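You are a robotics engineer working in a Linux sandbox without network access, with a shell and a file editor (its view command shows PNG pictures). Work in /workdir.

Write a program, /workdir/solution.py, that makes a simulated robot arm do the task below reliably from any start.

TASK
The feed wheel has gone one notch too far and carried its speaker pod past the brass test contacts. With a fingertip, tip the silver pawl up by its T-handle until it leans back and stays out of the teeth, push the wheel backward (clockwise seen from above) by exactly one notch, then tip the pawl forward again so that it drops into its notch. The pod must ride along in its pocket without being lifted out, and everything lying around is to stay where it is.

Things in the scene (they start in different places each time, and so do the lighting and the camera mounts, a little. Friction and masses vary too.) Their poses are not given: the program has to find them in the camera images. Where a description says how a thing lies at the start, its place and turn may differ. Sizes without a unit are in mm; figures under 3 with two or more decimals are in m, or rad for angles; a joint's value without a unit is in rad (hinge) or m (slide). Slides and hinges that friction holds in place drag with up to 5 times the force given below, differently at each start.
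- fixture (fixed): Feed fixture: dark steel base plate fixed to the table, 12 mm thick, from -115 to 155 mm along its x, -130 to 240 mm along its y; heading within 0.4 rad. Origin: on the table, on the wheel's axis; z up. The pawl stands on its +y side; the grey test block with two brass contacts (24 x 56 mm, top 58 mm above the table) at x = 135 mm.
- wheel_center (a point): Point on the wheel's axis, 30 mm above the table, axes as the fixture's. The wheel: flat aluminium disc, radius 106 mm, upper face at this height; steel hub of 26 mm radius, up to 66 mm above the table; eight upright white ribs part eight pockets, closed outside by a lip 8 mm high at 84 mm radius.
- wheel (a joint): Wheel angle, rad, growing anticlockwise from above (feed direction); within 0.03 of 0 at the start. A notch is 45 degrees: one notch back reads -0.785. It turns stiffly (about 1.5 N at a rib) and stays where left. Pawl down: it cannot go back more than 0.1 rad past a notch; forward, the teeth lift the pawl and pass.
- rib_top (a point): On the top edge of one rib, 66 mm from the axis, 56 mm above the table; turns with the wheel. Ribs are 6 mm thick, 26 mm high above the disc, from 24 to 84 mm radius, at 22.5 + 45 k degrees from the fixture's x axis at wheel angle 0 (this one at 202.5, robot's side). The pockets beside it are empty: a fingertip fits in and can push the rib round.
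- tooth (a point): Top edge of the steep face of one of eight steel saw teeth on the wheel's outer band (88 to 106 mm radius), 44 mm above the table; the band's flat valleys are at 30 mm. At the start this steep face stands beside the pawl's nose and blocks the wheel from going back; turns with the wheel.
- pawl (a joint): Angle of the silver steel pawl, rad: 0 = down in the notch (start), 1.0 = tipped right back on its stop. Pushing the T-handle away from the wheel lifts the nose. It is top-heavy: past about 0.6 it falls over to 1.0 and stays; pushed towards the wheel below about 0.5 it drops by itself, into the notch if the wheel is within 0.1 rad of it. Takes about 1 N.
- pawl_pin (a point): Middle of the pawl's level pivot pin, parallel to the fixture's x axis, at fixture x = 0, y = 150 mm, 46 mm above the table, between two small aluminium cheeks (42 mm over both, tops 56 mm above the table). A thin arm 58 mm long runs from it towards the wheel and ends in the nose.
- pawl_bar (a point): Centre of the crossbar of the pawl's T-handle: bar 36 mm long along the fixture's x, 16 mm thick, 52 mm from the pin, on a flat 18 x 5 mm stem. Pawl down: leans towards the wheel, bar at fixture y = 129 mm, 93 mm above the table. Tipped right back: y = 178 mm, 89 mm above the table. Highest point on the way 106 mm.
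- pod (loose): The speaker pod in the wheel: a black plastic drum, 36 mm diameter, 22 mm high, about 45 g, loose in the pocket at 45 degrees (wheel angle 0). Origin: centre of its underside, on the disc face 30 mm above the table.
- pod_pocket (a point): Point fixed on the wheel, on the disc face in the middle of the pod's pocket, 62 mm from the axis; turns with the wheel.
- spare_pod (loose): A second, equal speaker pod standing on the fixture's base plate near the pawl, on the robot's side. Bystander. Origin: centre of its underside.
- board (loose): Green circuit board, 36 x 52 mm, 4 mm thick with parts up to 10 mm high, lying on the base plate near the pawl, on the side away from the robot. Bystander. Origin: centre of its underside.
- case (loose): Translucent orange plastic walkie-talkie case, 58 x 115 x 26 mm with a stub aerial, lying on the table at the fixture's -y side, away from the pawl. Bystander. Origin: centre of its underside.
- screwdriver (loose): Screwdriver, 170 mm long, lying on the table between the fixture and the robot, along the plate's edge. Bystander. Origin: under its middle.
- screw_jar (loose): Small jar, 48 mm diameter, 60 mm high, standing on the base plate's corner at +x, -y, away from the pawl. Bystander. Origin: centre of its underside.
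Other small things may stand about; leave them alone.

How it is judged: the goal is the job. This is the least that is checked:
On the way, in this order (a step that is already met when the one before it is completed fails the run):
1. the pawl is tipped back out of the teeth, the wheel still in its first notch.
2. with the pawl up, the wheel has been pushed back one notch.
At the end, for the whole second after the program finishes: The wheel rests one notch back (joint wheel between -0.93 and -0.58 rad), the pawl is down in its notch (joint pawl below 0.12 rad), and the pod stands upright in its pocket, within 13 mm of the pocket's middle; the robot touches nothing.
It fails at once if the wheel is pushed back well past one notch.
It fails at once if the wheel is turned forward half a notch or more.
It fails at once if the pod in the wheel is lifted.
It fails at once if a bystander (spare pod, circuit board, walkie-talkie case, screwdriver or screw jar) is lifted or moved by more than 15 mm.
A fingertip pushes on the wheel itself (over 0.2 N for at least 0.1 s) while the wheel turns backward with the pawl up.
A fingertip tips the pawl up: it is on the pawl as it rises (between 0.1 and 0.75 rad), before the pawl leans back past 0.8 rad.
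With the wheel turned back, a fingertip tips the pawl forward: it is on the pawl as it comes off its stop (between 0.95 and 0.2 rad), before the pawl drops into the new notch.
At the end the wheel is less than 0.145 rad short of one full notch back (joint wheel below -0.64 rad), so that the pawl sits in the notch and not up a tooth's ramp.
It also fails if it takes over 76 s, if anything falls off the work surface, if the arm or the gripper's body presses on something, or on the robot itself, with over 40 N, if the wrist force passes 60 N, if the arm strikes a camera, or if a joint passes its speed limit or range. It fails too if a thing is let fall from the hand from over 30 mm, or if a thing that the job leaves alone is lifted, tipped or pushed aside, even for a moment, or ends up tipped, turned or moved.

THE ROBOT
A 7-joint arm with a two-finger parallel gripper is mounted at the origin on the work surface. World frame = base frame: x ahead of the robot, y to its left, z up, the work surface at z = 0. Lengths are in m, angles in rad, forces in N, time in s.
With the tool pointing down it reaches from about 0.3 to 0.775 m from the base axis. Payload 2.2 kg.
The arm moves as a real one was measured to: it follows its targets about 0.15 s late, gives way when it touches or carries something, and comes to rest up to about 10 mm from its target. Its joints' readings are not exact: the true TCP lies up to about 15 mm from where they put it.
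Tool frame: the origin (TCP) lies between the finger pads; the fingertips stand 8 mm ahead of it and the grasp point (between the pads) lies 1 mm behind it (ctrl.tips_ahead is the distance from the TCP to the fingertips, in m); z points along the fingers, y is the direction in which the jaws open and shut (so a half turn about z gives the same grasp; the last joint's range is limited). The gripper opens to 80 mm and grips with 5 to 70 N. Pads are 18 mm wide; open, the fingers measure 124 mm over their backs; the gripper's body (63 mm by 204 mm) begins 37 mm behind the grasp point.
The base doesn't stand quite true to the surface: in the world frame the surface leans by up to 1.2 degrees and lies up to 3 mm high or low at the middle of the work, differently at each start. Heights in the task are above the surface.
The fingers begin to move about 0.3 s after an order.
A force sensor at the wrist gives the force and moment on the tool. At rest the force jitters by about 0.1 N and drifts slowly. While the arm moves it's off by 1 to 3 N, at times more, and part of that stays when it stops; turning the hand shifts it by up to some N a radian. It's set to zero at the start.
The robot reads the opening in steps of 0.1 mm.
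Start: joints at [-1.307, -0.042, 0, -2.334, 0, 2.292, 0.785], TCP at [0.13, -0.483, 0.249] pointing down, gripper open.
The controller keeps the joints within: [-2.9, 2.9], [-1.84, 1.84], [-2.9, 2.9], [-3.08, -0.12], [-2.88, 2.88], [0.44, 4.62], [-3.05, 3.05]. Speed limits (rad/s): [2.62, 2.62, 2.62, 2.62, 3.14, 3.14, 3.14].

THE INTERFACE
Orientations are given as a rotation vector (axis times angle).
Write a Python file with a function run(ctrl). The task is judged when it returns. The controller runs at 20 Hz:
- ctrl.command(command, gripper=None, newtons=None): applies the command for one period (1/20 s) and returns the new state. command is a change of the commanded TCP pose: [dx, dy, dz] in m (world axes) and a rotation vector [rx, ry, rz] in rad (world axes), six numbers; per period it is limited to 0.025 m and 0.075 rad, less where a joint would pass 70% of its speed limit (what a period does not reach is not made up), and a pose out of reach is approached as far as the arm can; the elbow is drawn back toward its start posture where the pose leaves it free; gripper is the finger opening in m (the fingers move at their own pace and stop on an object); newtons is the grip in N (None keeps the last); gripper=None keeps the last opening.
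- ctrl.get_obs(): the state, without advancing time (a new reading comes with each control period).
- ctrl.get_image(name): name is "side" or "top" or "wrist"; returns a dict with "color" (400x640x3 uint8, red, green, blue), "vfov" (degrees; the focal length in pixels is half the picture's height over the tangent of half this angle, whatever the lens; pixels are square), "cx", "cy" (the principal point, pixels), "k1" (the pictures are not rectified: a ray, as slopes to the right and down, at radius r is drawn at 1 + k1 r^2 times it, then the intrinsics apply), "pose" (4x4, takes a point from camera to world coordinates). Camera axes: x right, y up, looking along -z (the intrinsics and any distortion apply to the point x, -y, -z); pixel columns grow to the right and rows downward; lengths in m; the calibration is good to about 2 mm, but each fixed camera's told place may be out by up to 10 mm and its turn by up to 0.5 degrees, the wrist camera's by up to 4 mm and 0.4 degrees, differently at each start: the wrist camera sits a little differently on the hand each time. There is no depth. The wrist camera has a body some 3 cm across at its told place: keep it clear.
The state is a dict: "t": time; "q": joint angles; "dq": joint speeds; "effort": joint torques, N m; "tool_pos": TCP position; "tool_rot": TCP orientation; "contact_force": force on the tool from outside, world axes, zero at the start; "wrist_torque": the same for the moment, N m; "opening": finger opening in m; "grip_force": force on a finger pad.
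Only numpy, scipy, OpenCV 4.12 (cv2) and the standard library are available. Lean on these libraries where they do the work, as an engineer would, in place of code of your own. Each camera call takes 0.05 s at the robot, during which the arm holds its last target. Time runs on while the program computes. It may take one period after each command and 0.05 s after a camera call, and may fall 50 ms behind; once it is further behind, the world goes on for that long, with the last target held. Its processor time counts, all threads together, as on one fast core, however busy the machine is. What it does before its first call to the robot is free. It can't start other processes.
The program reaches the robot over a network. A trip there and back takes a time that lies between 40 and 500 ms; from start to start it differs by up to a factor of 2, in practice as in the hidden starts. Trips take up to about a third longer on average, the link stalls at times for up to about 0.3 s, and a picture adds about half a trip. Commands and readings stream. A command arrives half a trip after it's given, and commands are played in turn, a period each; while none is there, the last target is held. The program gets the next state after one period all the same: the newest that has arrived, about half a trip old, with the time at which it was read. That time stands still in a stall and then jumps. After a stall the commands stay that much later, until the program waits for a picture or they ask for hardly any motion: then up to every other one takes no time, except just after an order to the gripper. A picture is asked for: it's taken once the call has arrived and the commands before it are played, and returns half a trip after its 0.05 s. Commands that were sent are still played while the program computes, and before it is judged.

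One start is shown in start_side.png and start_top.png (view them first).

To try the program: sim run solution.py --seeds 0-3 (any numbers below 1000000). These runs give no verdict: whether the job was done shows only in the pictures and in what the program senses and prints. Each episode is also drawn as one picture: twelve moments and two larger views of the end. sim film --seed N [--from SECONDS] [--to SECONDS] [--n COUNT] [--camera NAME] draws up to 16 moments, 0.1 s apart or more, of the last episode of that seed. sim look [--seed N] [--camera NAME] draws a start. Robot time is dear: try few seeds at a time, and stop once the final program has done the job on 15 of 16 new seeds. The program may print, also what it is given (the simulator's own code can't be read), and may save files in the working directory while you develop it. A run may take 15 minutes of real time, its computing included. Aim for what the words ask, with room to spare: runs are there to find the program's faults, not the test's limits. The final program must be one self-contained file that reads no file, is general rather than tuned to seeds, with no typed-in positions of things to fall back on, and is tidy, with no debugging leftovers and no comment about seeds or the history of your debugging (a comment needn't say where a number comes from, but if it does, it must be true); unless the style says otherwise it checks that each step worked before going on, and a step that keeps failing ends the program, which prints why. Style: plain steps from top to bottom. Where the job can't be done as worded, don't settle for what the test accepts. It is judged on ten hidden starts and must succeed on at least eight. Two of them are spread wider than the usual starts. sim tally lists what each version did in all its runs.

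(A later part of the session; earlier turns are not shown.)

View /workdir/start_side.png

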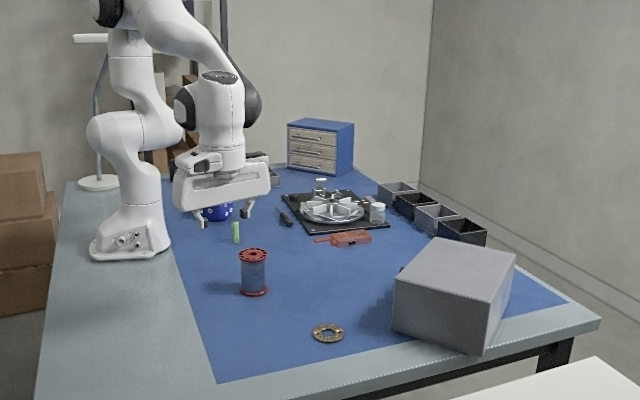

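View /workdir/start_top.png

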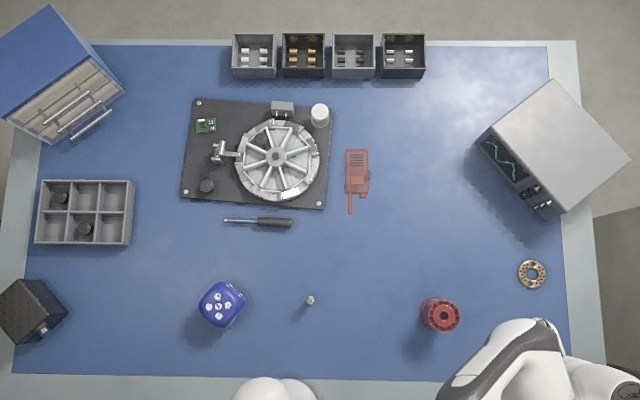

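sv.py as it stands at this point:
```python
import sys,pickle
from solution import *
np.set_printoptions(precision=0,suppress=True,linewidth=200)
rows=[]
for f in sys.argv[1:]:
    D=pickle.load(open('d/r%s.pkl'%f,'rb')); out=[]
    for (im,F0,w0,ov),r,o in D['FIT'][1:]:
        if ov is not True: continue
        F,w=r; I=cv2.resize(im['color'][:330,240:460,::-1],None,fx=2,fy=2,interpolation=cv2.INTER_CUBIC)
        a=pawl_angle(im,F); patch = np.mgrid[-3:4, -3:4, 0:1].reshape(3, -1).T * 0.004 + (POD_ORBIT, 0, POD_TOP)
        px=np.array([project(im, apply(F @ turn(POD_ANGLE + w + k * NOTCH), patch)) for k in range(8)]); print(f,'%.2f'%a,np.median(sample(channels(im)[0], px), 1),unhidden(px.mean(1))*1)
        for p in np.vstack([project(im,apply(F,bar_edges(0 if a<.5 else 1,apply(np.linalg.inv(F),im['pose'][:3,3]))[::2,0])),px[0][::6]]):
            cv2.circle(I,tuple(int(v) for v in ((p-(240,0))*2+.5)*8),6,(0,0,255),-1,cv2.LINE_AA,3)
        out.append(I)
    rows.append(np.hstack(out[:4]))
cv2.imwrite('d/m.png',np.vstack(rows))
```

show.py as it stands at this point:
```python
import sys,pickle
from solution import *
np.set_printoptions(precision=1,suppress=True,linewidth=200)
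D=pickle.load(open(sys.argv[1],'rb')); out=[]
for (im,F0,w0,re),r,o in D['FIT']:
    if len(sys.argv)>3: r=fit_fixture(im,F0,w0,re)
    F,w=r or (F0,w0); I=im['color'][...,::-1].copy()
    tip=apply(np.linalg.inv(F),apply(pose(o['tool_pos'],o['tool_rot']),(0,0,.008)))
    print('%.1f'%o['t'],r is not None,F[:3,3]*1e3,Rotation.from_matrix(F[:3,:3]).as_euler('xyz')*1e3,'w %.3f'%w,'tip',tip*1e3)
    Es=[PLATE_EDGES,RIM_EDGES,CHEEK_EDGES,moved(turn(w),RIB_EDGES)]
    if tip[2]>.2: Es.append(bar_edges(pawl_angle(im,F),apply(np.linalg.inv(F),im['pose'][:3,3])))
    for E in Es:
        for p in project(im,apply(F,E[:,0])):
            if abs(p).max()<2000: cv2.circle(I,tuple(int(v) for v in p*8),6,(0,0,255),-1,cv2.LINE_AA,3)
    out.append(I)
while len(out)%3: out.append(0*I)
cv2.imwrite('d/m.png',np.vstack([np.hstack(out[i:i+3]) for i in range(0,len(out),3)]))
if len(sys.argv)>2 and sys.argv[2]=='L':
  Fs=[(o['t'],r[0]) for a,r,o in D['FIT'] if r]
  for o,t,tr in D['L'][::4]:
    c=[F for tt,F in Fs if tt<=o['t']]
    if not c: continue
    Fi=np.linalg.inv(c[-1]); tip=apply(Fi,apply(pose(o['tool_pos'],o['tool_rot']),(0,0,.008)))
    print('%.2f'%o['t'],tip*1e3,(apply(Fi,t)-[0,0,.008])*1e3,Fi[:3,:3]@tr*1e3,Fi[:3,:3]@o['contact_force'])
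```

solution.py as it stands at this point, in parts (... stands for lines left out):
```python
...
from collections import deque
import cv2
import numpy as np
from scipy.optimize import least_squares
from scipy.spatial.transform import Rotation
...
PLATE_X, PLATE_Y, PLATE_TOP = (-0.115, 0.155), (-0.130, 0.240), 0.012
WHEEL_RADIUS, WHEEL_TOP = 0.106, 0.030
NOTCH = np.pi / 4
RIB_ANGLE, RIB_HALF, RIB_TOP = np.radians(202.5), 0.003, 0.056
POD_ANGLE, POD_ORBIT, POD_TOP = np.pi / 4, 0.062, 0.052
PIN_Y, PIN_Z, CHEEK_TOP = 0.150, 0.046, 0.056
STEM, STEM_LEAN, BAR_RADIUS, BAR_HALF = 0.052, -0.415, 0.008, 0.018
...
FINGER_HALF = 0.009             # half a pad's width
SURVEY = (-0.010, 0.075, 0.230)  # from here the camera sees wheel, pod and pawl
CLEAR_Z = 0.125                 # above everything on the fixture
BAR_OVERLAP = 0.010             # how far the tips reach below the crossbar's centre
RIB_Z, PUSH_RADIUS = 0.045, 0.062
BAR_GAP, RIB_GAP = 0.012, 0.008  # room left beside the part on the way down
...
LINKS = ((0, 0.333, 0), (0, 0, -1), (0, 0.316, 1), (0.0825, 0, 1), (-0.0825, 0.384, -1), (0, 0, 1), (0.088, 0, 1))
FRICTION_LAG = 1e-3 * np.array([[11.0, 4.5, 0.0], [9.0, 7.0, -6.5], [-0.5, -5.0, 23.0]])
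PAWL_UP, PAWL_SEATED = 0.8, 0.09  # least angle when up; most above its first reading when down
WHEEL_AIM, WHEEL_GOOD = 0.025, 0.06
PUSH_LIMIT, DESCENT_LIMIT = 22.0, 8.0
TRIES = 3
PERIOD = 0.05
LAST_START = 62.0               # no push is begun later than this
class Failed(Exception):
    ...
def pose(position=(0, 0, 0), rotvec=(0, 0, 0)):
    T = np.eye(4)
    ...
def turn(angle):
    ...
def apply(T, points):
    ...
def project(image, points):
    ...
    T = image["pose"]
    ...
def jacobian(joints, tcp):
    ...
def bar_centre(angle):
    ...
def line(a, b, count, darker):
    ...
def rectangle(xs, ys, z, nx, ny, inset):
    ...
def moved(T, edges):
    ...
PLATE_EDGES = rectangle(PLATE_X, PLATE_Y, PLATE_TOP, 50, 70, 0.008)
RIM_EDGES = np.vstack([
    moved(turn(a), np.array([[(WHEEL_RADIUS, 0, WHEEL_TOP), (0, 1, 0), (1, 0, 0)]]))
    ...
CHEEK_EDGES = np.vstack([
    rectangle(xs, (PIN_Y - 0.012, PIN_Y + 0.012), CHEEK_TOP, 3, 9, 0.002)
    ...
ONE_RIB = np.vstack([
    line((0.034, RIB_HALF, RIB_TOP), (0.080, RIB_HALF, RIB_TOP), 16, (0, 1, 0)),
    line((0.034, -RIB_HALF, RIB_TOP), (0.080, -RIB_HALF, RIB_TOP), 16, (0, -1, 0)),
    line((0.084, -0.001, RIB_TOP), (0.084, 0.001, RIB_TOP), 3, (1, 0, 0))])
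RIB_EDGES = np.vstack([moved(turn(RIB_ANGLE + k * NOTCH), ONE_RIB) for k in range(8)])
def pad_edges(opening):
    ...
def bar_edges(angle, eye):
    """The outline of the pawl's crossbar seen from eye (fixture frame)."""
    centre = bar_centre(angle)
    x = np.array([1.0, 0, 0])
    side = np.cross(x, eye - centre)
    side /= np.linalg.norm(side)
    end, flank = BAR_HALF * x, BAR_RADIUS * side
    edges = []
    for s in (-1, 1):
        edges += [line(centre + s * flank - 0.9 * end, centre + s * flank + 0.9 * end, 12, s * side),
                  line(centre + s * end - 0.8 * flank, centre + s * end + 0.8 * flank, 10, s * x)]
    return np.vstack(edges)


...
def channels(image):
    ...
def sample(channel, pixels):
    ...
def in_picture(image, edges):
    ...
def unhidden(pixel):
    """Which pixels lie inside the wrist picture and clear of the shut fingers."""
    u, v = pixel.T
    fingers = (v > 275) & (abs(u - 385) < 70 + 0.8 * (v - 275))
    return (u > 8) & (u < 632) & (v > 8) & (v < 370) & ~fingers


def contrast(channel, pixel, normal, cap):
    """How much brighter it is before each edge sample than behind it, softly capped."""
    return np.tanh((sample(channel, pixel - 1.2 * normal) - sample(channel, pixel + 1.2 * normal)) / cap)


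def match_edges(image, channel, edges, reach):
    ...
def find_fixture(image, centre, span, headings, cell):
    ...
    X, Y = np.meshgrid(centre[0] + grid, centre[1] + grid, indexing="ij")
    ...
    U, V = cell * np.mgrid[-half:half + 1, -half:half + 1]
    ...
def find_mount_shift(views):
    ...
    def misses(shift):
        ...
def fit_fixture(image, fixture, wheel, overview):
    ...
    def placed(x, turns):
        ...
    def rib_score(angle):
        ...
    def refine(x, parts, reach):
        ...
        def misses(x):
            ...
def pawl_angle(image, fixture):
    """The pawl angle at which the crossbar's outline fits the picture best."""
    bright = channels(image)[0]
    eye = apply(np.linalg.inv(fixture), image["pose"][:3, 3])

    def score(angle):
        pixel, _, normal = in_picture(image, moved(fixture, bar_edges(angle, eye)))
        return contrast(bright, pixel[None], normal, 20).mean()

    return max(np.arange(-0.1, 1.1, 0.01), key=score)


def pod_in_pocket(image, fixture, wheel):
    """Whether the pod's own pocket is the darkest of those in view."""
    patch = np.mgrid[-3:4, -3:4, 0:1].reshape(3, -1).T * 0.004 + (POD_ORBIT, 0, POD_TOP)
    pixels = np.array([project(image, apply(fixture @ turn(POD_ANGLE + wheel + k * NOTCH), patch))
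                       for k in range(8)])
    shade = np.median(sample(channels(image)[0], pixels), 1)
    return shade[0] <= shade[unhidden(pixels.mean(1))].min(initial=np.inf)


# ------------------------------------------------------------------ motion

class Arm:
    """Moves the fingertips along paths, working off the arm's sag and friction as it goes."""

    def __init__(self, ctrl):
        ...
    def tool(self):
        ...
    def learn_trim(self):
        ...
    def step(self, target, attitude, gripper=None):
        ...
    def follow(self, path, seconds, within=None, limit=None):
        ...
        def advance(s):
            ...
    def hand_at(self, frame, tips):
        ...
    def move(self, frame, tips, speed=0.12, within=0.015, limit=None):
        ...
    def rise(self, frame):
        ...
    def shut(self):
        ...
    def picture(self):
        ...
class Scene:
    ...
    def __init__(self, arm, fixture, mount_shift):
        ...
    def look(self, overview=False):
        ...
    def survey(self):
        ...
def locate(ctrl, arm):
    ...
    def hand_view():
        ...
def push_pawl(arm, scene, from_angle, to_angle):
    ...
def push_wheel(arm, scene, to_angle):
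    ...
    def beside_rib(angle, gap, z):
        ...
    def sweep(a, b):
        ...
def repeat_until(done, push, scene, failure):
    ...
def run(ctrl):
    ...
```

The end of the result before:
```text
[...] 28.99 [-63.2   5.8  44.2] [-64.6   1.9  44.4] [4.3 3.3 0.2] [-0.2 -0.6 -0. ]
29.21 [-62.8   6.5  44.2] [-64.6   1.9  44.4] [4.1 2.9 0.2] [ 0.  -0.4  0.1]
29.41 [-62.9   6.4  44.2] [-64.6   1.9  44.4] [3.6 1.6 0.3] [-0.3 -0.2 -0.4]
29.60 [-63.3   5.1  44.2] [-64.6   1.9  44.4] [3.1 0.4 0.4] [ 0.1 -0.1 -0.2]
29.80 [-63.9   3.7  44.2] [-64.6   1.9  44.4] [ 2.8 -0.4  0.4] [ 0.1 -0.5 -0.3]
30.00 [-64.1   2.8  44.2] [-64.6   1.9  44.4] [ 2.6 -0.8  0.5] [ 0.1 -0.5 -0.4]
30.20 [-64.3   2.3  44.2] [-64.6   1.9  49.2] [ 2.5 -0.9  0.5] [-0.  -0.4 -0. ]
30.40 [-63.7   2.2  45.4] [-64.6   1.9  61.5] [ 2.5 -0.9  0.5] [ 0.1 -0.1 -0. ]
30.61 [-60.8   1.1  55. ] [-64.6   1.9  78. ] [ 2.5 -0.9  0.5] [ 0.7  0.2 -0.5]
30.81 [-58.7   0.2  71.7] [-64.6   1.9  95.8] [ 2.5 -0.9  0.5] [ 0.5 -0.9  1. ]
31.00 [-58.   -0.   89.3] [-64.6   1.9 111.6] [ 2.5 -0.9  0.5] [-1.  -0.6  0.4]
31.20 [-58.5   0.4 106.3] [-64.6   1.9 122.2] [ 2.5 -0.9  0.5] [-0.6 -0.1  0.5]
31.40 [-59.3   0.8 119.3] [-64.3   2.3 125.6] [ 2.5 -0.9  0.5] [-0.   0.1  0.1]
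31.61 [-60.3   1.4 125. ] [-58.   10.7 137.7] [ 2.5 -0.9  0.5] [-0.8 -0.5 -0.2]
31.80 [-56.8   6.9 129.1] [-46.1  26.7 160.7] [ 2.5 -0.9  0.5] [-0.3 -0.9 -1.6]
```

```bash
cd /workdir; python3 - <<'E'
exec(open('ed.py').read())
between('def pod_in_pocket','# -------','''def pod_in_pocket(image, fixture, wheel):
    """Whether the pod's pocket is darker than the empty one next to it, which is lit alike."""
    patch = np.mgrid[-3:4, -3:4, 0:1].reshape(3, -1).T * 0.004 + (POD_ORBIT, 0, POD_TOP)
    pixels = np.array([project(image, apply(fixture @ turn(POD_ANGLE + wheel + k * NOTCH), patch))
                       for k in (0, 1)])
    pod, empty = np.median(sample(channels(image)[0], pixels), 1)
    return pod < 0.9 * empty


''')
rep("0.9 * end, 12, s * side","0.9 * end, 4, s * side"); rep("0.8 * flank, 10, s * x","0.8 * flank, 14, s * x")
rep('''crossbar seen from eye (fixture frame)."""''','''crossbar seen from eye (fixture frame).

    Most samples are on its ends: its long sides mirror the plate and are hard to see.
    """''')
rep("def contrast(channel, pixel, normal, cap):","def contrast(channel, pixel, normal, cap, width=1.2):")
rep("pixel - 1.2 * normal) - sample(channel, pixel + 1.2 * normal)","pixel - width * normal) - sample(channel, pixel + width * normal)")
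rep("return contrast(bright, pixel[None], normal, 20).mean()","return sum(contrast(bright, pixel[None], normal, 60, width).sum() for width in (1.5, 3))")
rep("np.arange(-0.1, 1.1, 0.01)","np.arange(-0.15, 1.1, 0.01)")
save()
E
python3 sv.py 309466 248148 257638 267630 238519 276875 | cut -c1-13 | xargs -n8; python3 show.py d/r248148.pkl >/dev/null; cat solution.py
```

View /workdir/d/m.png

```text
309466 -0.10 309466 0.90 [ 309466 0.88 [
309466 -0.09 248148 -0.07 248148 0.92 [ 248148
0.93 [ 248148 -0.06 257638 -0.03 257638 0.98
[ 257638 0.97 [ 257638 -0.03 267630 -0.04
267630 0.92 [ 267630 0.92 [ 267630 -0.04
238519 -0.06 238519 0.92 [ 238519 0.93 [
238519 -0.04 276875 -0.03 276875 0.96 [ 276875
0.95 [ 276875 -0.03
"""Turn the feed wheel back one notch: pawl up, wheel back, pawl down.

The top camera finds the fixture roughly. The wrist camera, calibrated on the
finger pads, then measures the fixture, the wheel and the pawl before and after
every push. All pushing is done with the shut fingertips. Units: m, rad, N, s.
"""
from collections import deque

import cv2
import numpy as np
from scipy.optimize import least_squares
from scipy.spatial.transform import Rotation

# The fixture, in its own frame.
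PLATE_X, PLATE_Y, PLATE_TOP = (-0.115, 0.155), (-0.130, 0.240), 0.012
WHEEL_RADIUS, WHEEL_TOP = 0.106, 0.030
NOTCH = np.pi / 4
RIB_ANGLE, RIB_HALF, RIB_TOP = np.radians(202.5), 0.003, 0.056
POD_ANGLE, POD_ORBIT, POD_TOP = np.pi / 4, 0.062, 0.052
PIN_Y, PIN_Z, CHEEK_TOP = 0.150, 0.046, 0.056
STEM, STEM_LEAN, BAR_RADIUS, BAR_HALF = 0.052, -0.415, 0.008, 0.018

# Where the fingertips go, in the fixture's frame.
FINGER_HALF = 0.009             # half a pad's width
SURVEY = (-0.010, 0.075, 0.230)  # from here the camera sees wheel, pod and pawl
CLEAR_Z = 0.125                 # above everything on the fixture
BAR_OVERLAP = 0.010             # how far the tips reach below the crossbar's centre
RIB_Z, PUSH_RADIUS = 0.045, 0.062
BAR_GAP, RIB_GAP = 0.012, 0.008  # room left beside the part on the way down

# The arm: its links (offset, length, twist in quarter turns), and how far joints 2, 4
# and 6 (rows) trail their targets from the friction in each of them (columns).
LINKS = ((0, 0.333, 0), (0, 0, -1), (0, 0.316, 1), (0.0825, 0, 1), (-0.0825, 0.384, -1), (0, 0, 1), (0.088, 0, 1))
FRICTION_LAG = 1e-3 * np.array([[11.0, 4.5, 0.0], [9.0, 7.0, -6.5], [-0.5, -5.0, 23.0]])

PAWL_UP, PAWL_SEATED = 0.8, 0.09  # least angle when up; most above its first reading when down
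WHEEL_AIM, WHEEL_GOOD = 0.025, 0.06
PUSH_LIMIT, DESCENT_LIMIT = 22.0, 8.0
TRIES = 3
PERIOD = 0.05
LAST_START = 62.0               # no push is begun later than this


class Failed(Exception):
    """A step did not work."""


# ---------------------------------------------------------------- geometry

def pose(position=(0, 0, 0), rotvec=(0, 0, 0)):
    T = np.eye(4)
    T[:3, :3] = cv2.Rodrigues(np.array(rotvec, float))[0]
    T[:3, 3] = position
    return T


def turn(angle):
    return pose(rotvec=(0, 0, angle))


def apply(T, points):
    return np.asarray(points) @ T[:3, :3].T + T[:3, 3]


def project(image, points):
    """Pixel positions of points given in the frame of the image's pose."""
    T = image["pose"]
    c = (points - T[:3, 3]) @ T[:3, :3]
    slope = c[..., :2] * (1, -1) / -c[..., 2:]
    focal = len(image["color"]) / 2 / np.tan(np.radians(image["vfov"]) / 2)
    bend = 1 + image["k1"] * (slope ** 2).sum(-1, keepdims=True)
    return focal * slope * bend + (image["cx"], image["cy"])


def jacobian(joints, tcp):
    T, columns = np.eye(4), []
    for (offset, length, twist), angle in zip(LINKS, joints):
        T = T @ pose((offset, 0, 0), (twist * np.pi / 2, 0, 0)) @ pose((0, 0, length), (0, 0, angle))
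        columns.append(np.r_[np.cross(T[:3, 2], tcp - T[:3, 3]), T[:3, 2]])
    return np.array(columns).T


def bar_centre(angle):
    lean = STEM_LEAN + angle
    return np.array([0, PIN_Y + STEM * np.sin(lean), PIN_Z + STEM * np.cos(lean)])


# An edge model is an array [sample, (point, tangent, way to the darker side), xyz].

def line(a, b, count, darker):
    along = np.subtract(b, a) / np.linalg.norm(np.subtract(b, a))
    return np.array([(p, along, darker) for p in np.linspace(a, b, count)])


def rectangle(xs, ys, z, nx, ny, inset):
    (x0, x1), (y0, y1) = xs, ys
    return np.vstack([line((x0 + inset, y0, z), (x1 - inset, y0, z), nx, (0, -1, 0)),
                      line((x0 + inset, y1, z), (x1 - inset, y1, z), nx, (0, 1, 0)),
                      line((x0, y0 + inset, z), (x0, y1 - inset, z), ny, (-1, 0, 0)),
                      line((x1, y0 + inset, z), (x1, y1 - inset, z), ny, (1, 0, 0))])


def moved(T, edges):
    out = edges @ T[:3, :3].T
    out[:, 0] += T[:3, 3]
    return out


PLATE_EDGES = rectangle(PLATE_X, PLATE_Y, PLATE_TOP, 50, 70, 0.008)
RIM_EDGES = np.vstack([
    moved(turn(a), np.array([[(WHEEL_RADIUS, 0, WHEEL_TOP), (0, 1, 0), (1, 0, 0)]]))
    for a in np.linspace(0, 2 * np.pi, 128, endpoint=False)])
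CHEEK_EDGES = np.vstack([
    rectangle(xs, (PIN_Y - 0.012, PIN_Y + 0.012), CHEEK_TOP, 3, 9, 0.002)
    for xs in ((-0.021, -0.015), (0.015, 0.021))])
ONE_RIB = np.vstack([
    line((0.034, RIB_HALF, RIB_TOP), (0.080, RIB_HALF, RIB_TOP), 16, (0, 1, 0)),
    line((0.034, -RIB_HALF, RIB_TOP), (0.080, -RIB_HALF, RIB_TOP), 16, (0, -1, 0)),
    line((0.084, -0.001, RIB_TOP), (0.084, 0.001, RIB_TOP), 3, (1, 0, 0))])
RIB_EDGES = np.vstack([moved(turn(RIB_ANGLE + k * NOTCH), ONE_RIB) for k in range(8)])


def pad_edges(opening):
    """The outline of the two dark finger pads as the wrist camera sees it (tool frame)."""
    edges = []
    for s in (-1, 1):
        face, back, flank = s * (opening / 2 + np.array([0.0015, 0.0077, 0.0093]))
        edges += [line((0.0078, flank, 0.0045), (0.0081, flank, -0.0070), 8, (0, -s, 0)),
                  line((0.0055, back, -0.0096), (-0.0065, back, -0.0096), 6, (0, -s, 0)),
                  line((0.0078, face, 0.0062), (0.0078, back, 0.0062), 5, (0, 0, -1)),
                  line((-0.0079, face, -0.0096), (-0.0079, back, -0.0096), 5, (1, 0, 0))]
    return np.vstack(edges)


def bar_edges(angle, eye):
    """The outline of the pawl's crossbar seen from eye (fixture frame).

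    Most samples are on its ends: its long sides mirror the plate and are hard to see.
    """
    centre = bar_centre(angle)
    x = np.array([1.0, 0, 0])
    side = np.cross(x, eye - centre)
    side /= np.linalg.norm(side)
    end, flank = BAR_HALF * x, BAR_RADIUS * side
    edges = []
    for s in (-1, 1):
        edges += [line(centre + s * flank - 0.9 * end, centre + s * flank + 0.9 * end, 4, s * side),
                  line(centre + s * end - 0.8 * flank, centre + s * end + 0.8 * flank, 14, s * x)]
    return np.vstack(edges)


# ------------------------------------------------------------------ vision

def channels(image):
    """Brightness, and a channel that is high on the grey plate and low on the blue mat."""
    colour = cv2.GaussianBlur(image["color"].astype(np.float32), (0, 0), 0.7)
    bright = colour.mean(2)
    return bright, 60 * (colour[..., 0] - colour[..., 2]) / (bright + 10)


def sample(channel, pixels):
    return cv2.remap(channel, pixels.astype(np.float32), None, cv2.INTER_LINEAR,
                     borderMode=cv2.BORDER_REPLICATE)


def in_picture(image, edges):
    """Pixel position, unit tangent and unit normal (to the darker side) of edge samples."""
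    pixel = project(image, edges[:, 0])
    tangent = project(image, edges[:, 0] + 1e-3 * edges[:, 1]) - pixel
    tangent /= np.linalg.norm(tangent, axis=1, keepdims=True)
    normal = tangent[:, ::-1] * (1, -1)
    darker = project(image, edges[:, 0] + 1e-3 * edges[:, 2]) - pixel
    return pixel, tangent, normal * np.sign((darker * normal).sum(1, keepdims=True))


def unhidden(pixel):
    """Which pixels lie inside the wrist picture and clear of the shut fingers."""
    u, v = pixel.T
    fingers = (v > 275) & (abs(u - 385) < 70 + 0.8 * (v - 275))
    return (u > 8) & (u < 632) & (v > 8) & (v < 370) & ~fingers


def contrast(channel, pixel, normal, cap, width=1.2):
    """How much brighter it is before each edge sample than behind it, softly capped."""
    return np.tanh((sample(channel, pixel - width * normal) - sample(channel, pixel + width * normal)) / cap)


def match_edges(image, channel, edges, reach):
    """The strongest step within reach pixels of each sample: (found, pixel, normal)."""
    pixel, tangent, normal = in_picture(image, edges)
    steps = np.arange(-reach - 1, reach + 1.01, 0.25)
    across = pixel[:, None] + steps[:, None] * normal[:, None]
    profile = np.mean([sample(channel, across + k * tangent[:, None]) for k in (-1.5, 0, 1.5)], 0)
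    drop = profile[:, :-8] - profile[:, 8:]
    best = drop.argmax(1)
    found = (drop.max(1) > 4) & (best > 0) & (best < drop.shape[1] - 1)
    return found, pixel + steps[4 + best, None] * normal, normal


def find_fixture(image, centre, span, headings, cell):
    """Rough fixture pose: slide a bright wheel on a dark, grey plate over the rectified picture."""
    half = round(0.3 / cell)
    grid = cell * np.arange(-half - round(span / cell), half + round(span / cell) + 1)
    X, Y = np.meshgrid(centre[0] + grid, centre[1] + grid, indexing="ij")
    bright, grey = channels(image)
    bright = np.log(10 + sample(bright, project(image, np.dstack([X, Y, 0 * X + WHEEL_TOP]))))
    grey = sample(grey, project(image, np.dstack([X, Y, 0 * X + PLATE_TOP]))) / 40
    U, V = cell * np.mgrid[-half:half + 1, -half:half + 1]
    best, fixture = -np.inf, None
    for heading in headings:
        x, y = U * np.cos(heading) + V * np.sin(heading), V * np.cos(heading) - U * np.sin(heading)
        outside = np.max([PLATE_X[0] - x, x - PLATE_X[1], PLATE_Y[0] - y, y - PLATE_Y[1]], 0)
        radius = np.hypot(x, y) - WHEEL_RADIUS
        score = 1
        for channel, high, low in ((bright, abs(radius + 0.012) < 0.01, abs(radius - 0.012) < 0.01),
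                                   (grey, abs(outside + 0.008) < 0.008, abs(outside - 0.008) < 0.008)):
            template = (high / high.sum() - low / low.sum()).astype(np.float32)
            score = score * np.maximum(cv2.matchTemplate(channel, template, cv2.TM_CCORR), 0)
        _, peak, _, (j, i) = cv2.minMaxLoc(score)
        if peak > best:
            best = peak
            fixture = pose((X[i + half, 0], Y[0, j + half], 0), (0, 0, heading))
    return fixture if best > 0.03 else None


def find_mount_shift(views):
    """How far the wrist camera sits from its told place, in the tool frame.

    views: (image posed in the tool frame, finger opening), with the fingers open and shut.
    Returns None if the pads are not recognised.
    """
    views = [(image, channels(image)[0], pad_edges(opening)) for image, opening in views]
    shifts = np.mgrid[-7:8, -7:8, -7:8].reshape(3, -1).T * 1e-3
    score = sum(contrast(bright, project(image, edges[:, 0] - shifts[:, None]),
                         in_picture(image, edges)[2], 15).sum(1) for image, bright, edges in views)
    shift = shifts[score.argmax()]
    matches = [(image, edges, *match_edges(image, bright, moved(pose(-shift), edges), 3))
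               for image, bright, edges in views]

    def misses(shift):
        return np.concatenate([((project(image, edges[:, 0] - shift) - pixel) * normal).sum(1)[found]
                               for image, edges, found, pixel, normal in matches])

    fit = least_squares(misses, shift, loss="cauchy", f_scale=0.7, x_scale=1e-3)
    return fit.x if (abs(fit.fun) < 1.5).sum() > 45 else None


def fit_fixture(image, fixture, wheel, overview):
    """Refine the fixture's pose and the wheel's angle on the edges in a wrist picture.

    In an overview the ribs are sought within half a notch of the given angle. A close-up
    needs a good guess of that angle, and leaves the fixture's tilt as it is.
    Returns None if too few edges agree.
    """
    bright, grey = channels(image)
    parts = ((PLATE_EDGES, grey, 0), (RIM_EDGES, bright, 0), (CHEEK_EDGES, bright, 0), (RIB_EDGES, bright, 1))
    spread = np.array([0.004] * 3 + [0.01] * 3)
    free = (1, 1, 1) if overview else (0, 0, 1)
    x = np.r_[np.zeros(6), wheel]

    def placed(x, turns):
        return fixture @ pose(x[:3], x[3:6] * free) @ turn(turns * x[6])

    def rib_score(angle):
        pixel, _, normal = in_picture(image, moved(placed(np.r_[x[:6], angle], 1), RIB_EDGES))
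        return contrast(bright, pixel[None], normal, 15)[0, unhidden(pixel)].sum()

    def refine(x, parts, reach):
        matches = []
        for edges, channel, turns in parts:
            found, pixel, normal = match_edges(image, channel, moved(placed(x, turns), edges), reach)
            found &= unhidden(pixel)
            matches.append((edges[found, 0], pixel[found], normal[found], turns))

        def misses(x):
            return np.concatenate([((project(image, apply(placed(x, turns), points)) - pixel) * normal).sum(1)
                                   for points, pixel, normal, turns in matches] + [x[:6] / spread])

        fit = least_squares(misses, x, loss="cauchy", f_scale=reach / 4, x_scale=np.r_[spread, 0.01], max_nfev=8)
        return fit.x, (abs(fit.fun[:-6]) < 1.5).sum()

    if overview:
        for reach in (14, 7, 4):
            x, _ = refine(x, parts[:3], reach)
        x[6] = max(wheel + np.linspace(-NOTCH / 2, NOTCH / 2, 53), key=rib_score)
    for reach in (5, 3, 2) if overview else (16, 10, 5, 3):
        x, agreeing = refine(x, parts, reach)
    return (placed(x, 0), x[6]) if agreeing >= (240 if overview else 50) else None


def pawl_angle(image, fixture):
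    """The pawl angle at which the crossbar's outline fits the picture best."""
    bright = channels(image)[0]
    eye = apply(np.linalg.inv(fixture), image["pose"][:3, 3])

    def score(angle):
        pixel, _, normal = in_picture(image, moved(fixture, bar_edges(angle, eye)))
        return sum(contrast(bright, pixel[None], normal, 60, width).sum() for width in (1.5, 3))

    return max(np.arange(-0.15, 1.1, 0.01), key=score)


def pod_in_pocket(image, fixture, wheel):
    """Whether the pod's pocket is darker than the empty one next to it, which is lit alike."""
    patch = np.mgrid[-3:4, -3:4, 0:1].reshape(3, -1).T * 0.004 + (POD_ORBIT, 0, POD_TOP)
    pixels = np.array([project(image, apply(fixture @ turn(POD_ANGLE + wheel + k * NOTCH), patch))
                       for k in (0, 1)])
    pod, empty = np.median(sample(channels(image)[0], pixels), 1)
    return pod < 0.9 * empty


# ------------------------------------------------------------------ motion

class Arm:
    """Moves the fingertips along paths, working off the arm's sag and friction as it goes."""

    def __init__(self, ctrl):
        self.ctrl = ctrl
        self.state = ctrl.get_obs()
        self.target = np.array(self.state["tool_pos"])
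        self.attitude = Rotation.from_rotvec(self.state["tool_rot"])
        self.sent = self.target, self.attitude
        self.sliding = np.zeros(3)  # which way joints 2, 4 and 6 were last sent, -1..1
        self.trim = np.zeros(3)
        self.recent = deque([self.target], maxlen=12)

    def tool(self):
        return pose(self.state["tool_pos"], self.state["tool_rot"])

    def learn_trim(self):
        """Integrate the position error. Readings lag, so it is taken from the nearest recent target."""
        error = min(np.array(self.recent) - self.state["tool_pos"], key=np.linalg.norm)
        if np.linalg.norm(error) > 0.0005:
            self.trim = np.clip(self.trim + 1.5 * PERIOD * np.clip(error, -0.005, 0.005), -0.025, 0.025)

    def step(self, target, attitude, gripper=None):
        """Send one target, led by what the joints' friction will hold back."""
        J = jacobian(self.state["q"], self.state["tool_pos"])
        travel = np.linalg.pinv(J) @ np.r_[target - self.target, (attitude * self.attitude.inv()).as_rotvec()]
        self.sliding = np.clip(self.sliding + np.clip(travel[1::2] / 0.002, -0.6, 0.6), -1, 1)
        lead = J[:, 1::2] @ FRICTION_LAG @ self.sliding

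        goal = target + self.trim + lead[:3], Rotation.from_rotvec(lead[3:]) * attitude
        change = np.r_[goal[0] - self.sent[0], (goal[1] * self.sent[1].inv()).as_rotvec()]
        self.state = self.ctrl.command(change, gripper=gripper)
        self.sent, self.target, self.attitude = goal, target, attitude
        self.recent.append(target)

    def follow(self, path, seconds, within=None, limit=None):
        """Run along path(0..1) -> (TCP, attitude).

        within: then wait until the hand rests this near the path's end.
        limit: for work among the parts; trims the error out, and stops at this much force.
        """
        unloaded = np.array(self.state["contact_force"])

        def advance(s):
            self.step(*path(s))
            if limit is None:
                return
            self.learn_trim()
            force = np.linalg.norm(self.state["contact_force"] - unloaded)
            if force > limit:
                self.target, self.trim = np.array(self.state["tool_pos"]), np.zeros(3)
                self.step(self.target, self.attitude)
                raise Failed(f"the fingers met {force:.0f} N")

        for s in np.linspace(0, 1, max(8, round(seconds / PERIOD)) + 1)[1:]:
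            advance(s * s * (3 - 2 * s))
        if within is None:
            return
        track = deque(maxlen=5)
        for _ in range(round(2.5 / PERIOD)):
            advance(1.0)
            track.append(self.state)
            then, now = track[0], track[-1]
            miss = np.linalg.norm(now["tool_pos"] - self.target)
            if (miss < within and now["t"] - then["t"] > 3 * PERIOD
                    and np.linalg.norm(now["tool_pos"] - then["tool_pos"]) < 0.001):
                return
        if miss > within + 0.005:
            raise Failed(f"the hand stays {1000 * miss:.0f} mm from its target")

    def hand_at(self, frame, tips):
        """TCP and attitude with the fingers pointing down at tips and the camera on their +y side."""
        hand = frame @ pose(tips, (0, 0, np.pi / 2)) @ pose(rotvec=(np.pi, 0, 0))
        return apply(hand, (0, 0, -self.ctrl.tips_ahead)), Rotation.from_matrix(hand[:3, :3])

    def move(self, frame, tips, speed=0.12, within=0.015, limit=None):
        """Move the fingertips straight to a point of the frame."""
        start, attitude = self.target, self.attitude
        end, end_attitude = self.hand_at(frame, tips)
        swing = (end_attitude * attitude.inv()).as_rotvec()
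        if swing[2] < -np.pi / 2:  # go the way round that the last joint's range allows
            swing *= 1 - 2 * np.pi / np.linalg.norm(swing)
        seconds = max(np.linalg.norm(end - start) / speed, np.linalg.norm(swing) / 0.7)
        self.follow(lambda s: (start + s * (end - start), Rotation.from_rotvec(s * swing) * attitude),
                    seconds, within, limit)

    def rise(self, frame):
        """Draw the fingertips straight up, clear of the fixture."""
        start, attitude = self.target, self.attitude
        height = CLEAR_Z + self.ctrl.tips_ahead - apply(np.linalg.inv(frame), start)[2]
        if height > 0:
            self.follow(lambda s: (start + s * height * frame[:3, 2], attitude), height / 0.06)

    def shut(self):
        for _ in range(round(4 / PERIOD)):
            self.step(self.target, self.attitude, gripper=0.0)
            if self.state["opening"] < 0.001:
                return
        raise Failed("the fingers do not shut")

    def picture(self):
        image = self.ctrl.get_image("wrist")
        self.state = self.ctrl.get_obs()
        return image


class Scene:
    """What is known of the fixture, kept up to date from the wrist camera."""

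    def __init__(self, arm, fixture, mount_shift):
        self.arm, self.fixture, self.mount_shift = arm, fixture, mount_shift
        self.wheel, self.pawl, self.pod_seen = 0.0, None, None

    def look(self, overview=False):
        """Measure the fixture's pose and the wheel's angle. Returns the picture, None if it was of no use."""
        image = self.arm.picture()
        image = dict(image, pose=pose(self.arm.tool()[:3, :3] @ self.mount_shift) @ image["pose"])
        fit = fit_fixture(image, self.fixture, self.wheel, overview)
        if fit is None:
            print("         unclear wrist picture: keeping the last estimate")
            return None
        self.fixture, self.wheel = fit
        return image

    def survey(self):
        """Go up for a full view, and measure the pawl and look for the pod too."""
        self.arm.rise(self.fixture)
        for attempt in range(TRIES):
            self.arm.move(self.fixture, np.add(SURVEY, (0.015 * attempt, 0, 0)))
            image = self.look(overview=True)
            if image is not None:
                self.pawl = pawl_angle(image, self.fixture)
                self.pod_seen = pod_in_pocket(image, self.fixture, self.wheel)
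                print(f"{self.arm.state['t']:5.1f} s: wheel {self.wheel:+.3f} rad, pawl {self.pawl:+.2f} rad")
                return
        raise Failed("the wrist camera cannot make out the fixture")


# ------------------------------------------------------------------- steps

def locate(ctrl, arm):
    """Find the fixture, bring the hand over it and calibrate the wrist camera."""
    for _ in range(TRIES):
        fixture = find_fixture(ctrl.get_image("top"), (0.55, 0.0), 0.32, np.arange(-1, 1.01, 0.08), 0.006)
        if fixture is not None:
            break
    else:
        raise Failed("the top camera does not show the fixture")
    arm.move(fixture, np.add(SURVEY, (0, -0.02, 0.03)), speed=0.2, within=0.03)

    def hand_view():
        image = arm.picture()
        return dict(image, pose=np.linalg.inv(arm.tool()) @ image["pose"]), arm.state["opening"]

    views = [hand_view()]
    arm.shut()
    views.append(hand_view())
    mount_shift = find_mount_shift(views)
    if mount_shift is None:
        raise Failed("the wrist camera cannot make out the finger pads")
    print("wrist camera off its told place by", np.round(1000 * mount_shift, 1), "mm")

    heading = np.arctan2(fixture[1, 0], fixture[0, 0])
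    fixture = find_fixture(arm.picture(), fixture[:2, 3], 0.06, heading + np.arange(-0.15, 0.16, 0.03), 0.004)
    if fixture is None:
        raise Failed("the wrist camera does not show the fixture")
    scene = Scene(arm, fixture, mount_shift)
    scene.look(overview=True)
    scene.survey()
    print("fixture at", np.round(scene.fixture[:3, 3], 3), f"heading {heading:+.2f} rad")
    return scene


def push_pawl(arm, scene, from_angle, to_angle):
    """Go down beside the crossbar and push it over its balance point, to to_angle."""
    way = np.sign(to_angle - from_angle)
    start = bar_centre(from_angle) - (0, way * (BAR_RADIUS + FINGER_HALF + BAR_GAP), BAR_OVERLAP)
    end = bar_centre(to_angle) - (0, way * (BAR_RADIUS + FINGER_HALF), BAR_OVERLAP)
    arm.move(scene.fixture, (*start[:2], CLEAR_Z))
    scene.look()
    arm.move(scene.fixture, start, speed=0.04, within=0.003, limit=DESCENT_LIMIT)
    arm.move(scene.fixture, end, speed=0.025, within=0.003, limit=PUSH_LIMIT)


def push_wheel(arm, scene, to_angle):
    """Go down into an empty pocket and push its rib round until the wheel reads to_angle."""
    way = np.sign(to_angle - scene.wheel)
    rib = RIB_ANGLE if way < 0 else RIB_ANGLE + NOTCH
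    touch = RIB_HALF + FINGER_HALF

    def beside_rib(angle, gap, z):
        """Frame and fingertip place with the flat of the fingers facing the rib."""
        return fixture @ turn(rib + angle - np.pi), (-PUSH_RADIUS, way * (touch + gap), z)

    def sweep(a, b):
        """Push from wheel angle a to b; the wheel is then about where the fingers got to."""
        try:
            arm.follow(lambda s: arm.hand_at(*beside_rib(a + s * (b - a), 0, RIB_Z)),
                       max(0.6, abs(b - a) / 0.3), within=0.0015, limit=PUSH_LIMIT)
        finally:
            x, y, _ = apply(np.linalg.inv(scene.fixture @ turn(rib)), arm.state["tool_pos"])
            scene.wheel = np.arctan2(y, x) + way * np.arctan2(touch, PUSH_RADIUS)

    fixture = scene.fixture
    arm.move(*beside_rib(scene.wheel, RIB_GAP, CLEAR_Z))
    scene.look()
    fixture, fingers = scene.fixture, scene.wheel  # the path keeps this frame, so it has no jumps
    arm.move(*beside_rib(fingers, RIB_GAP, RIB_Z), speed=0.04, within=0.002, limit=DESCENT_LIMIT)
    arm.move(*beside_rib(fingers, 0, RIB_Z), speed=0.02, within=None, limit=PUSH_LIMIT)

    # Stop short at first, then close in on what the camera measures.
    stride = way * max(abs(to_angle - fingers) - 0.05, 0)
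    for _ in range(4):
        sweep(fingers, fingers + stride)
        fingers += stride
        scene.look()
        print(f"         fingers at {fingers:+.3f} rad, wheel {scene.wheel:+.3f} rad")
        left = way * (to_angle - scene.wheel)
        if left < WHEEL_AIM:
            break
        stride = way * min(left, 0.1)
    arm.move(*beside_rib(fingers, RIB_GAP, RIB_Z), speed=0.02, within=0.002, limit=PUSH_LIMIT)


def repeat_until(done, push, scene, failure):
    """Push and check from above, a few times if need be."""
    for _ in range(TRIES):
        if scene.arm.state["t"] > LAST_START:
            raise Failed(f"out of time: {failure}")
        try:
            push()
        except Failed as why:
            print("push broken off:", why)
        scene.survey()
        if done():
            return
    raise Failed(failure)


def run(ctrl):
    arm = Arm(ctrl)
    try:
        # 1. Find the fixture.
        scene = locate(ctrl, arm)
        if abs(scene.wheel) > 0.15 or scene.pawl > 0.25:
            raise Failed("the wheel and the pawl are not as they should be at the start")
        seated = scene.pawl + PAWL_SEATED

        # 2. Tip the pawl back.
        repeat_until(lambda: scene.pawl > PAWL_UP, lambda: push_pawl(arm, scene, 0.0, 0.8),
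                     scene, "the pawl does not stay up")

        # 3. Push the wheel back one notch.
        repeat_until(lambda: abs(scene.wheel + NOTCH) < WHEEL_GOOD, lambda: push_wheel(arm, scene, -NOTCH),
                     scene, "the wheel does not come to rest one notch back")

        # 4. Tip the pawl forward into the notch.
        repeat_until(lambda: scene.pawl < seated, lambda: push_pawl(arm, scene, 1.0, 0.25),
                     scene, "the pawl does not drop into the notch")

        # 5. Check the result.
        if abs(scene.wheel + NOTCH) > 0.1:
            raise Failed("the wheel has moved out of its notch")
        if not scene.pod_seen:
            raise Failed("the pod is not to be seen in the pocket by the contacts")
        print("done: the wheel is one notch back, the pawl is down and the pod is by the contacts")
    except Failed as why:
        print("stopped:", why)
```

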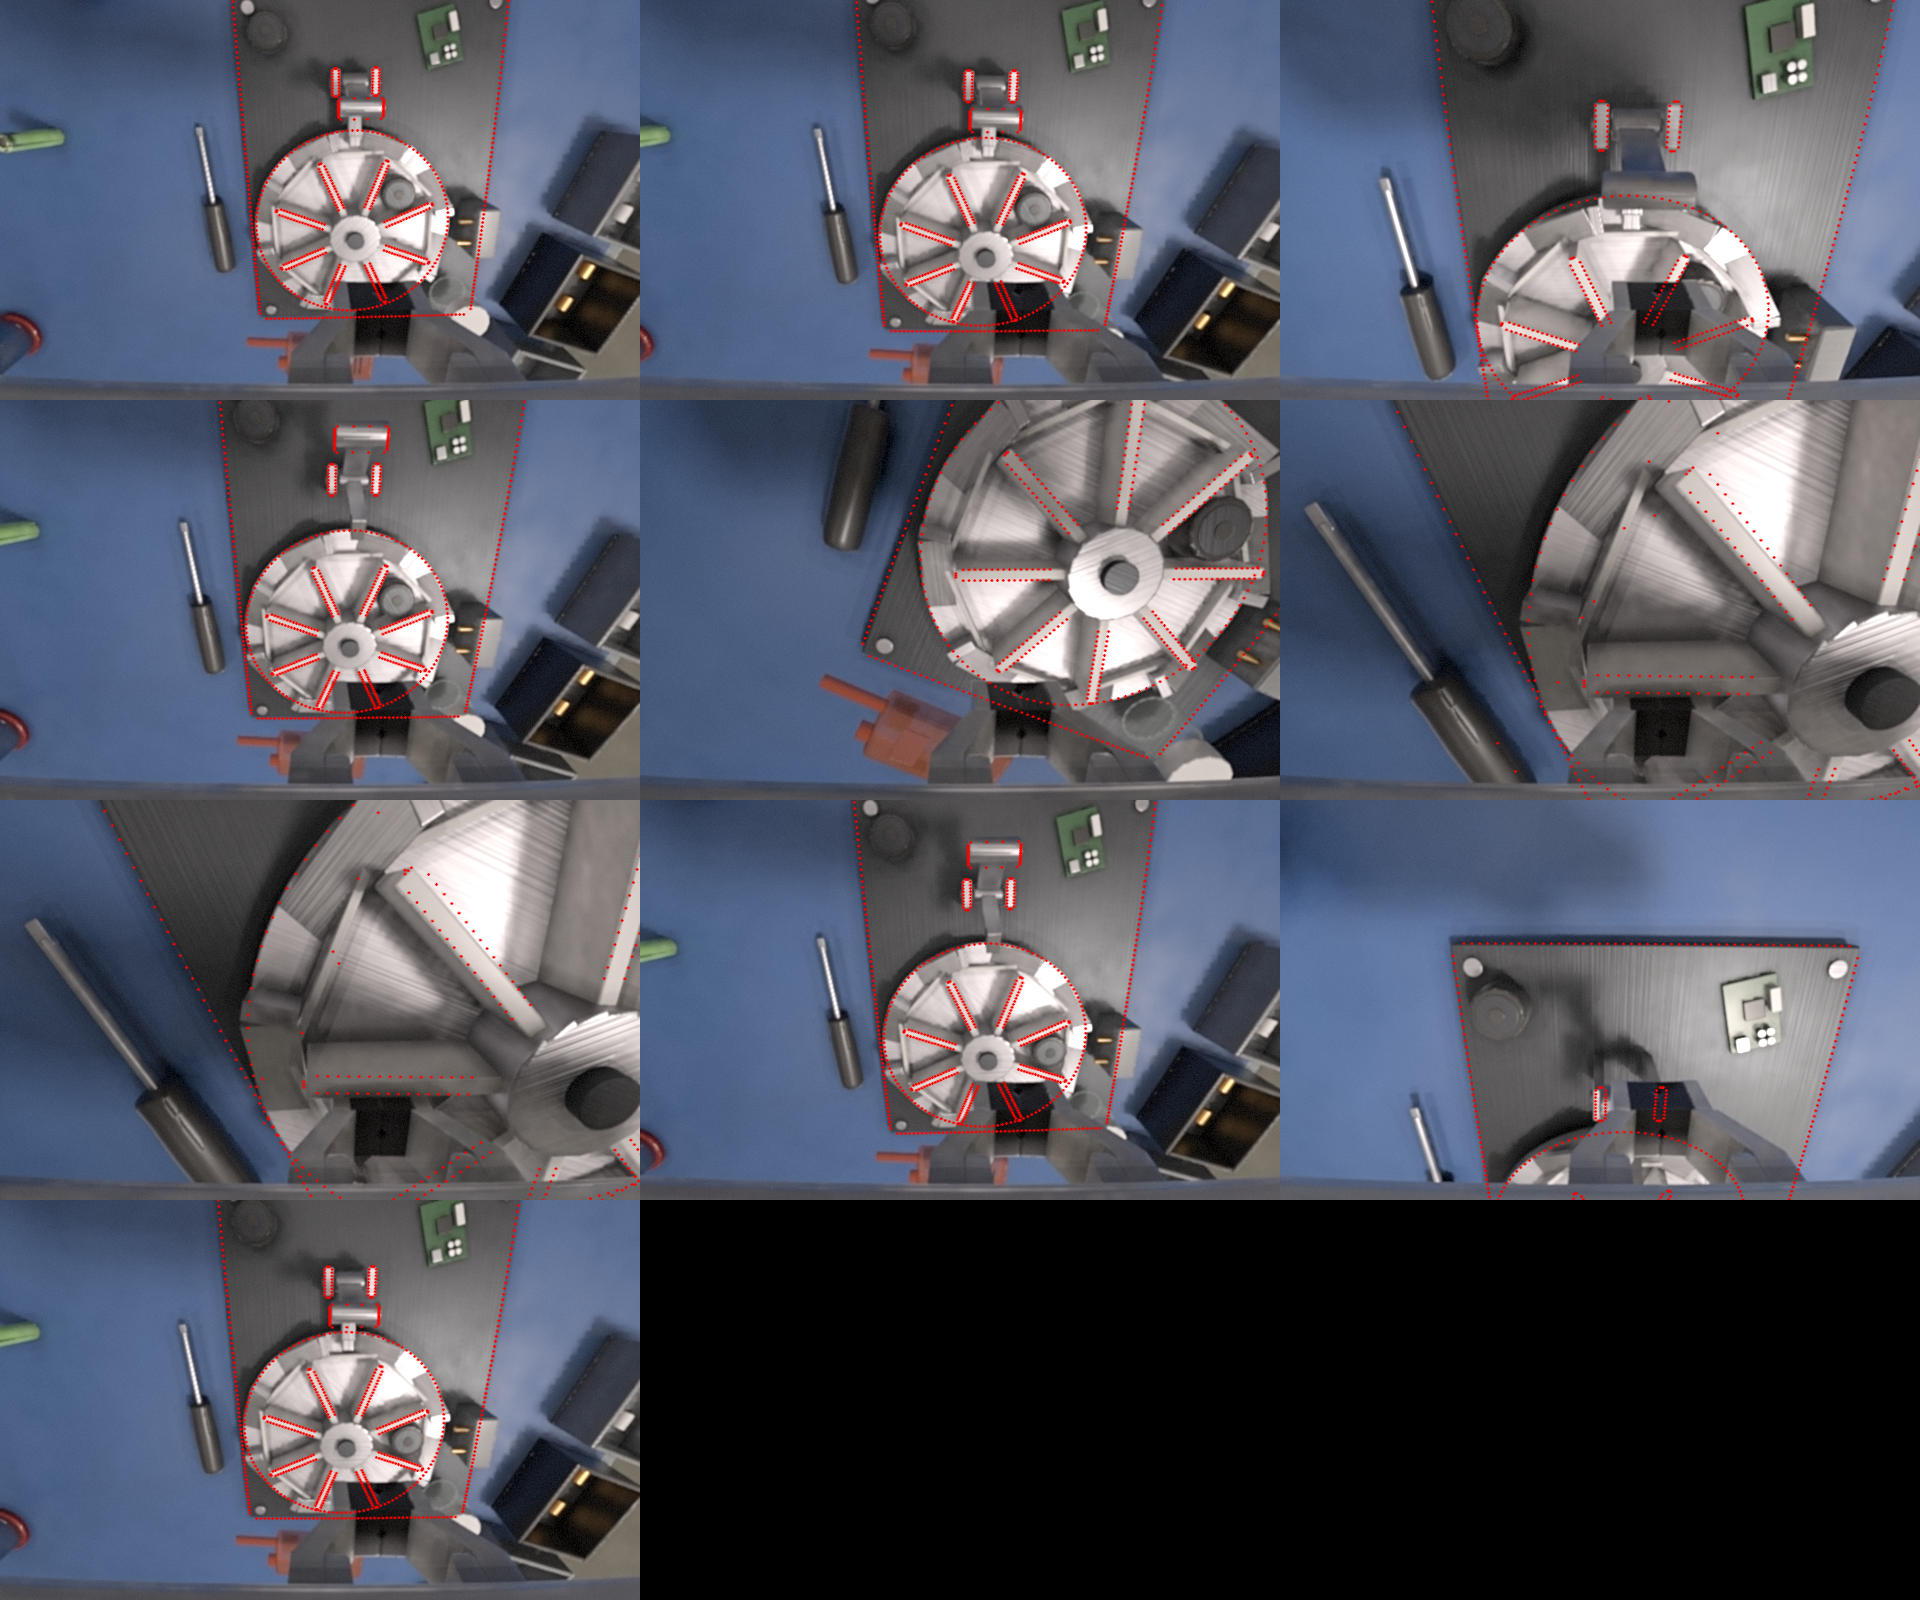

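```bash
cd /workdir; python3 - <<'E'
exec(open('ed.py').read())
rep('''        left = way * (to_angle - scene.wheel)
        if left < WHEEL_AIM:
            break
        stride = way * min(left, 0.1)
''','''        left = min(way * (to_angle - scene.wheel), way * (to_angle - fingers) + MAX_OVERRUN)
        if left < WHEEL_AIM:
            break
        stride = way * left
''')
between('# Where the fingertips go','# The arm:','''# Where the fingertips go, in the fixture's frame.
SURVEY = (-0.010, 0.075, 0.230)    # from here the camera sees wheel, pod and pawl
CLEAR_Z = 0.125                    # above everything on the fixture
FINGER_HALF = 0.009                # half a pad's width
BAR_OVERLAP = 0.010                # how far the tips reach below the crossbar's centre
RIB_Z, PUSH_RADIUS = 0.045, 0.062  # where they push a rib
BAR_GAP, RIB_GAP = 0.012, 0.008    # room left beside the part on the way down

''')
between('PAWL_UP, PAWL_SEATED','class Failed','''PAWL_UP = 0.8                      # the pawl is up above this angle
PAWL_SEATED = 0.09                 # and down within this of its angle at the start
WHEEL_AIM = 0.025                  # pushing stops this near the notch
WHEEL_GOOD = 0.06                  # further off than this, the wheel is pushed again
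MAX_OVERRUN = 0.08                 # the fingers never go further past the notch than this
PUSH_LIMIT, DESCENT_LIMIT = 22.0, 8.0
TRIES = 3
PERIOD = 0.05
LAST_START = 62.0                  # no push is begun later than this


''')
rep('["opening"] < 0.001','["opening"] < 0.003')
rep("LINKS = ((0, 0.333, 0), (0, 0, -1), (0, 0.316, 1), (0.0825, 0, 1), (-0.0825","LINKS = ((0, 0.333, 0), (0, 0, -1), (0, 0.316, 1), (0.0825, 0, 1),\n         (-0.0825")
save()
E
cat > off6.py <<'E'
import glob,pickle
exec(open("solution.py").read().replace("    return (placed(x, 0)","    print(agreeing,end=' ');return (placed(x, 0)").replace("    return fit.x if (abs","    print('pads',(abs(fit.fun) < 1.5).sum(),end=' ');return fit.x if (abs").replace("    return fixture if best","    print('coarse %.2f'%best,end=' ');return fixture if best"))
for f in sorted(glob.glob('d/r*.pkl')):
    D=pickle.load(open(f,'rb')); V=D['V']
    find_mount_shift([(dict(im,pose=np.linalg.inv(pose(o['tool_pos'],o['tool_rot']))@im['pose']),o['opening']) for im,o in V[1:3]])
    F=find_fixture(V[0][0], (0.55, 0.0), 0.32, np.arange(-1, 1.01, 0.08), 0.006); h=np.arctan2(F[1,0],F[0,0])
    G=find_fixture(V[3][0], F[:2, 3], 0.06, h + np.arange(-0.15, 0.16, 0.03), 0.004); print(((G-F)[:2,3]*1e3).round(),end=' ')
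    for a,r,o in D['FIT']: print('O' if a[3] else '',end=''); fit_fixture(*a)
    print()
E
python3 off6.py
for v in a:-0.90 b:-0.62; do (cat solution.py; cat <<E

_pw=push_wheel; _n=[]
def push_wheel(arm,scene,to):
    _n.append(1); _pw(arm,scene,${v#*:} if len(_n)==1 else to)
E
) > miss_${v%:*}.py; done; sim run miss_a.py --seeds 10; sim run miss_b.py --seeds 50
```

```text
pads 90 coarse 0.20 coarse 0.19 [  8. -12.] O473 O419 187 O429 340 96 103 O390 119 O431 
pads 96 coarse 0.09 coarse 0.12 [ 20. -24.] O431 O391 190 O419 299 70 75 O402 123 O421 
pads 86 coarse 0.30 coarse 0.20 [  8. -16.] O430 O405 205 O429 307 72 75 O414 122 O420 
pads 90 coarse 0.18 coarse 0.22 [ 8. -8.] O489 O410 194 O432 344 90 95 O422 118 O417 
pads 80 coarse 0.28 coarse 0.18 [  0. -12.] O463 O425 203 O419 324 69 69 O404 115 O420 
pads 96 coarse 0.09 coarse 0.12 [  0. -20.] O413 O382 189 O393 319 85 95 O387 123 O401 
seed 10: ran (62.53 s, 1.02 s of it while the program computed)
  peaks (forces smoothed over 0.04 s; joint_speed as a share of its limit): {'wrist_N': 9.55, 'joint_speed': 0.2}
  printed:
    wrist camera off its told place by [ 2.3  1.5 -1.4] mm
      7.6 s: wheel +0.001 rad, pawl -0.04 rad
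    fixture at [ 0.505 -0.192  0.007] heading -0.68 rad
     16.2 s: wheel +0.001 rad, pawl +0.95 rad
             fingers at -0.850 rad, wheel -0.827 rad
             fingers at -0.923 rad, wheel -0.903 rad
     33.5 s: wheel -0.902 rad, pawl +0.91 rad
             fingers at -0.835 rad, wheel -0.808 rad
     48.9 s: wheel -0.802 rad, pawl +0.91 rad
     61.0 s: wheel -0.801 rad, pawl -0.04 rad
    done: the wheel is one notch back, the pawl is down and the pod is by the contacts
seed 10 drawn, picture: /workdir/pics/film_13_10.png
1 run
seed 50: ran (67.19 s, 0.95 s of it while the program computed)
  peaks (forces smoothed over 0.04 s; joint_speed as a share of its limit): {'wrist_N': 7.85, 'joint_speed': 0.2}
  printed:
    wrist camera off its told place by [-0.  -2.9  0.5] mm
      9.6 s: wheel -0.013 rad, pawl -0.05 rad
    fixture at [0.61  0.061 0.006] heading +0.60 rad
     18.2 s: wheel -0.014 rad, pawl +0.96 rad
             fingers at -0.570 rad, wheel -0.560 rad
             fingers at -0.630 rad, wheel -0.585 rad
             fingers at -0.665 rad, wheel -0.625 rad
     36.7 s: wheel -0.621 rad, pawl +0.95 rad
             fingers at -0.735 rad, wheel -0.708 rad
             fingers at -0.812 rad, wheel -0.803 rad
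     56.0 s: wheel -0.797 rad, pawl +0.95 rad
     65.7 s: wheel -0.796 rad, pawl -0.05 rad
    done: the wheel is one notch back, the pawl is down and the pod is by the contacts
seed 50 drawn, picture: /workdir/pics/film_14_50.png
1 run
```

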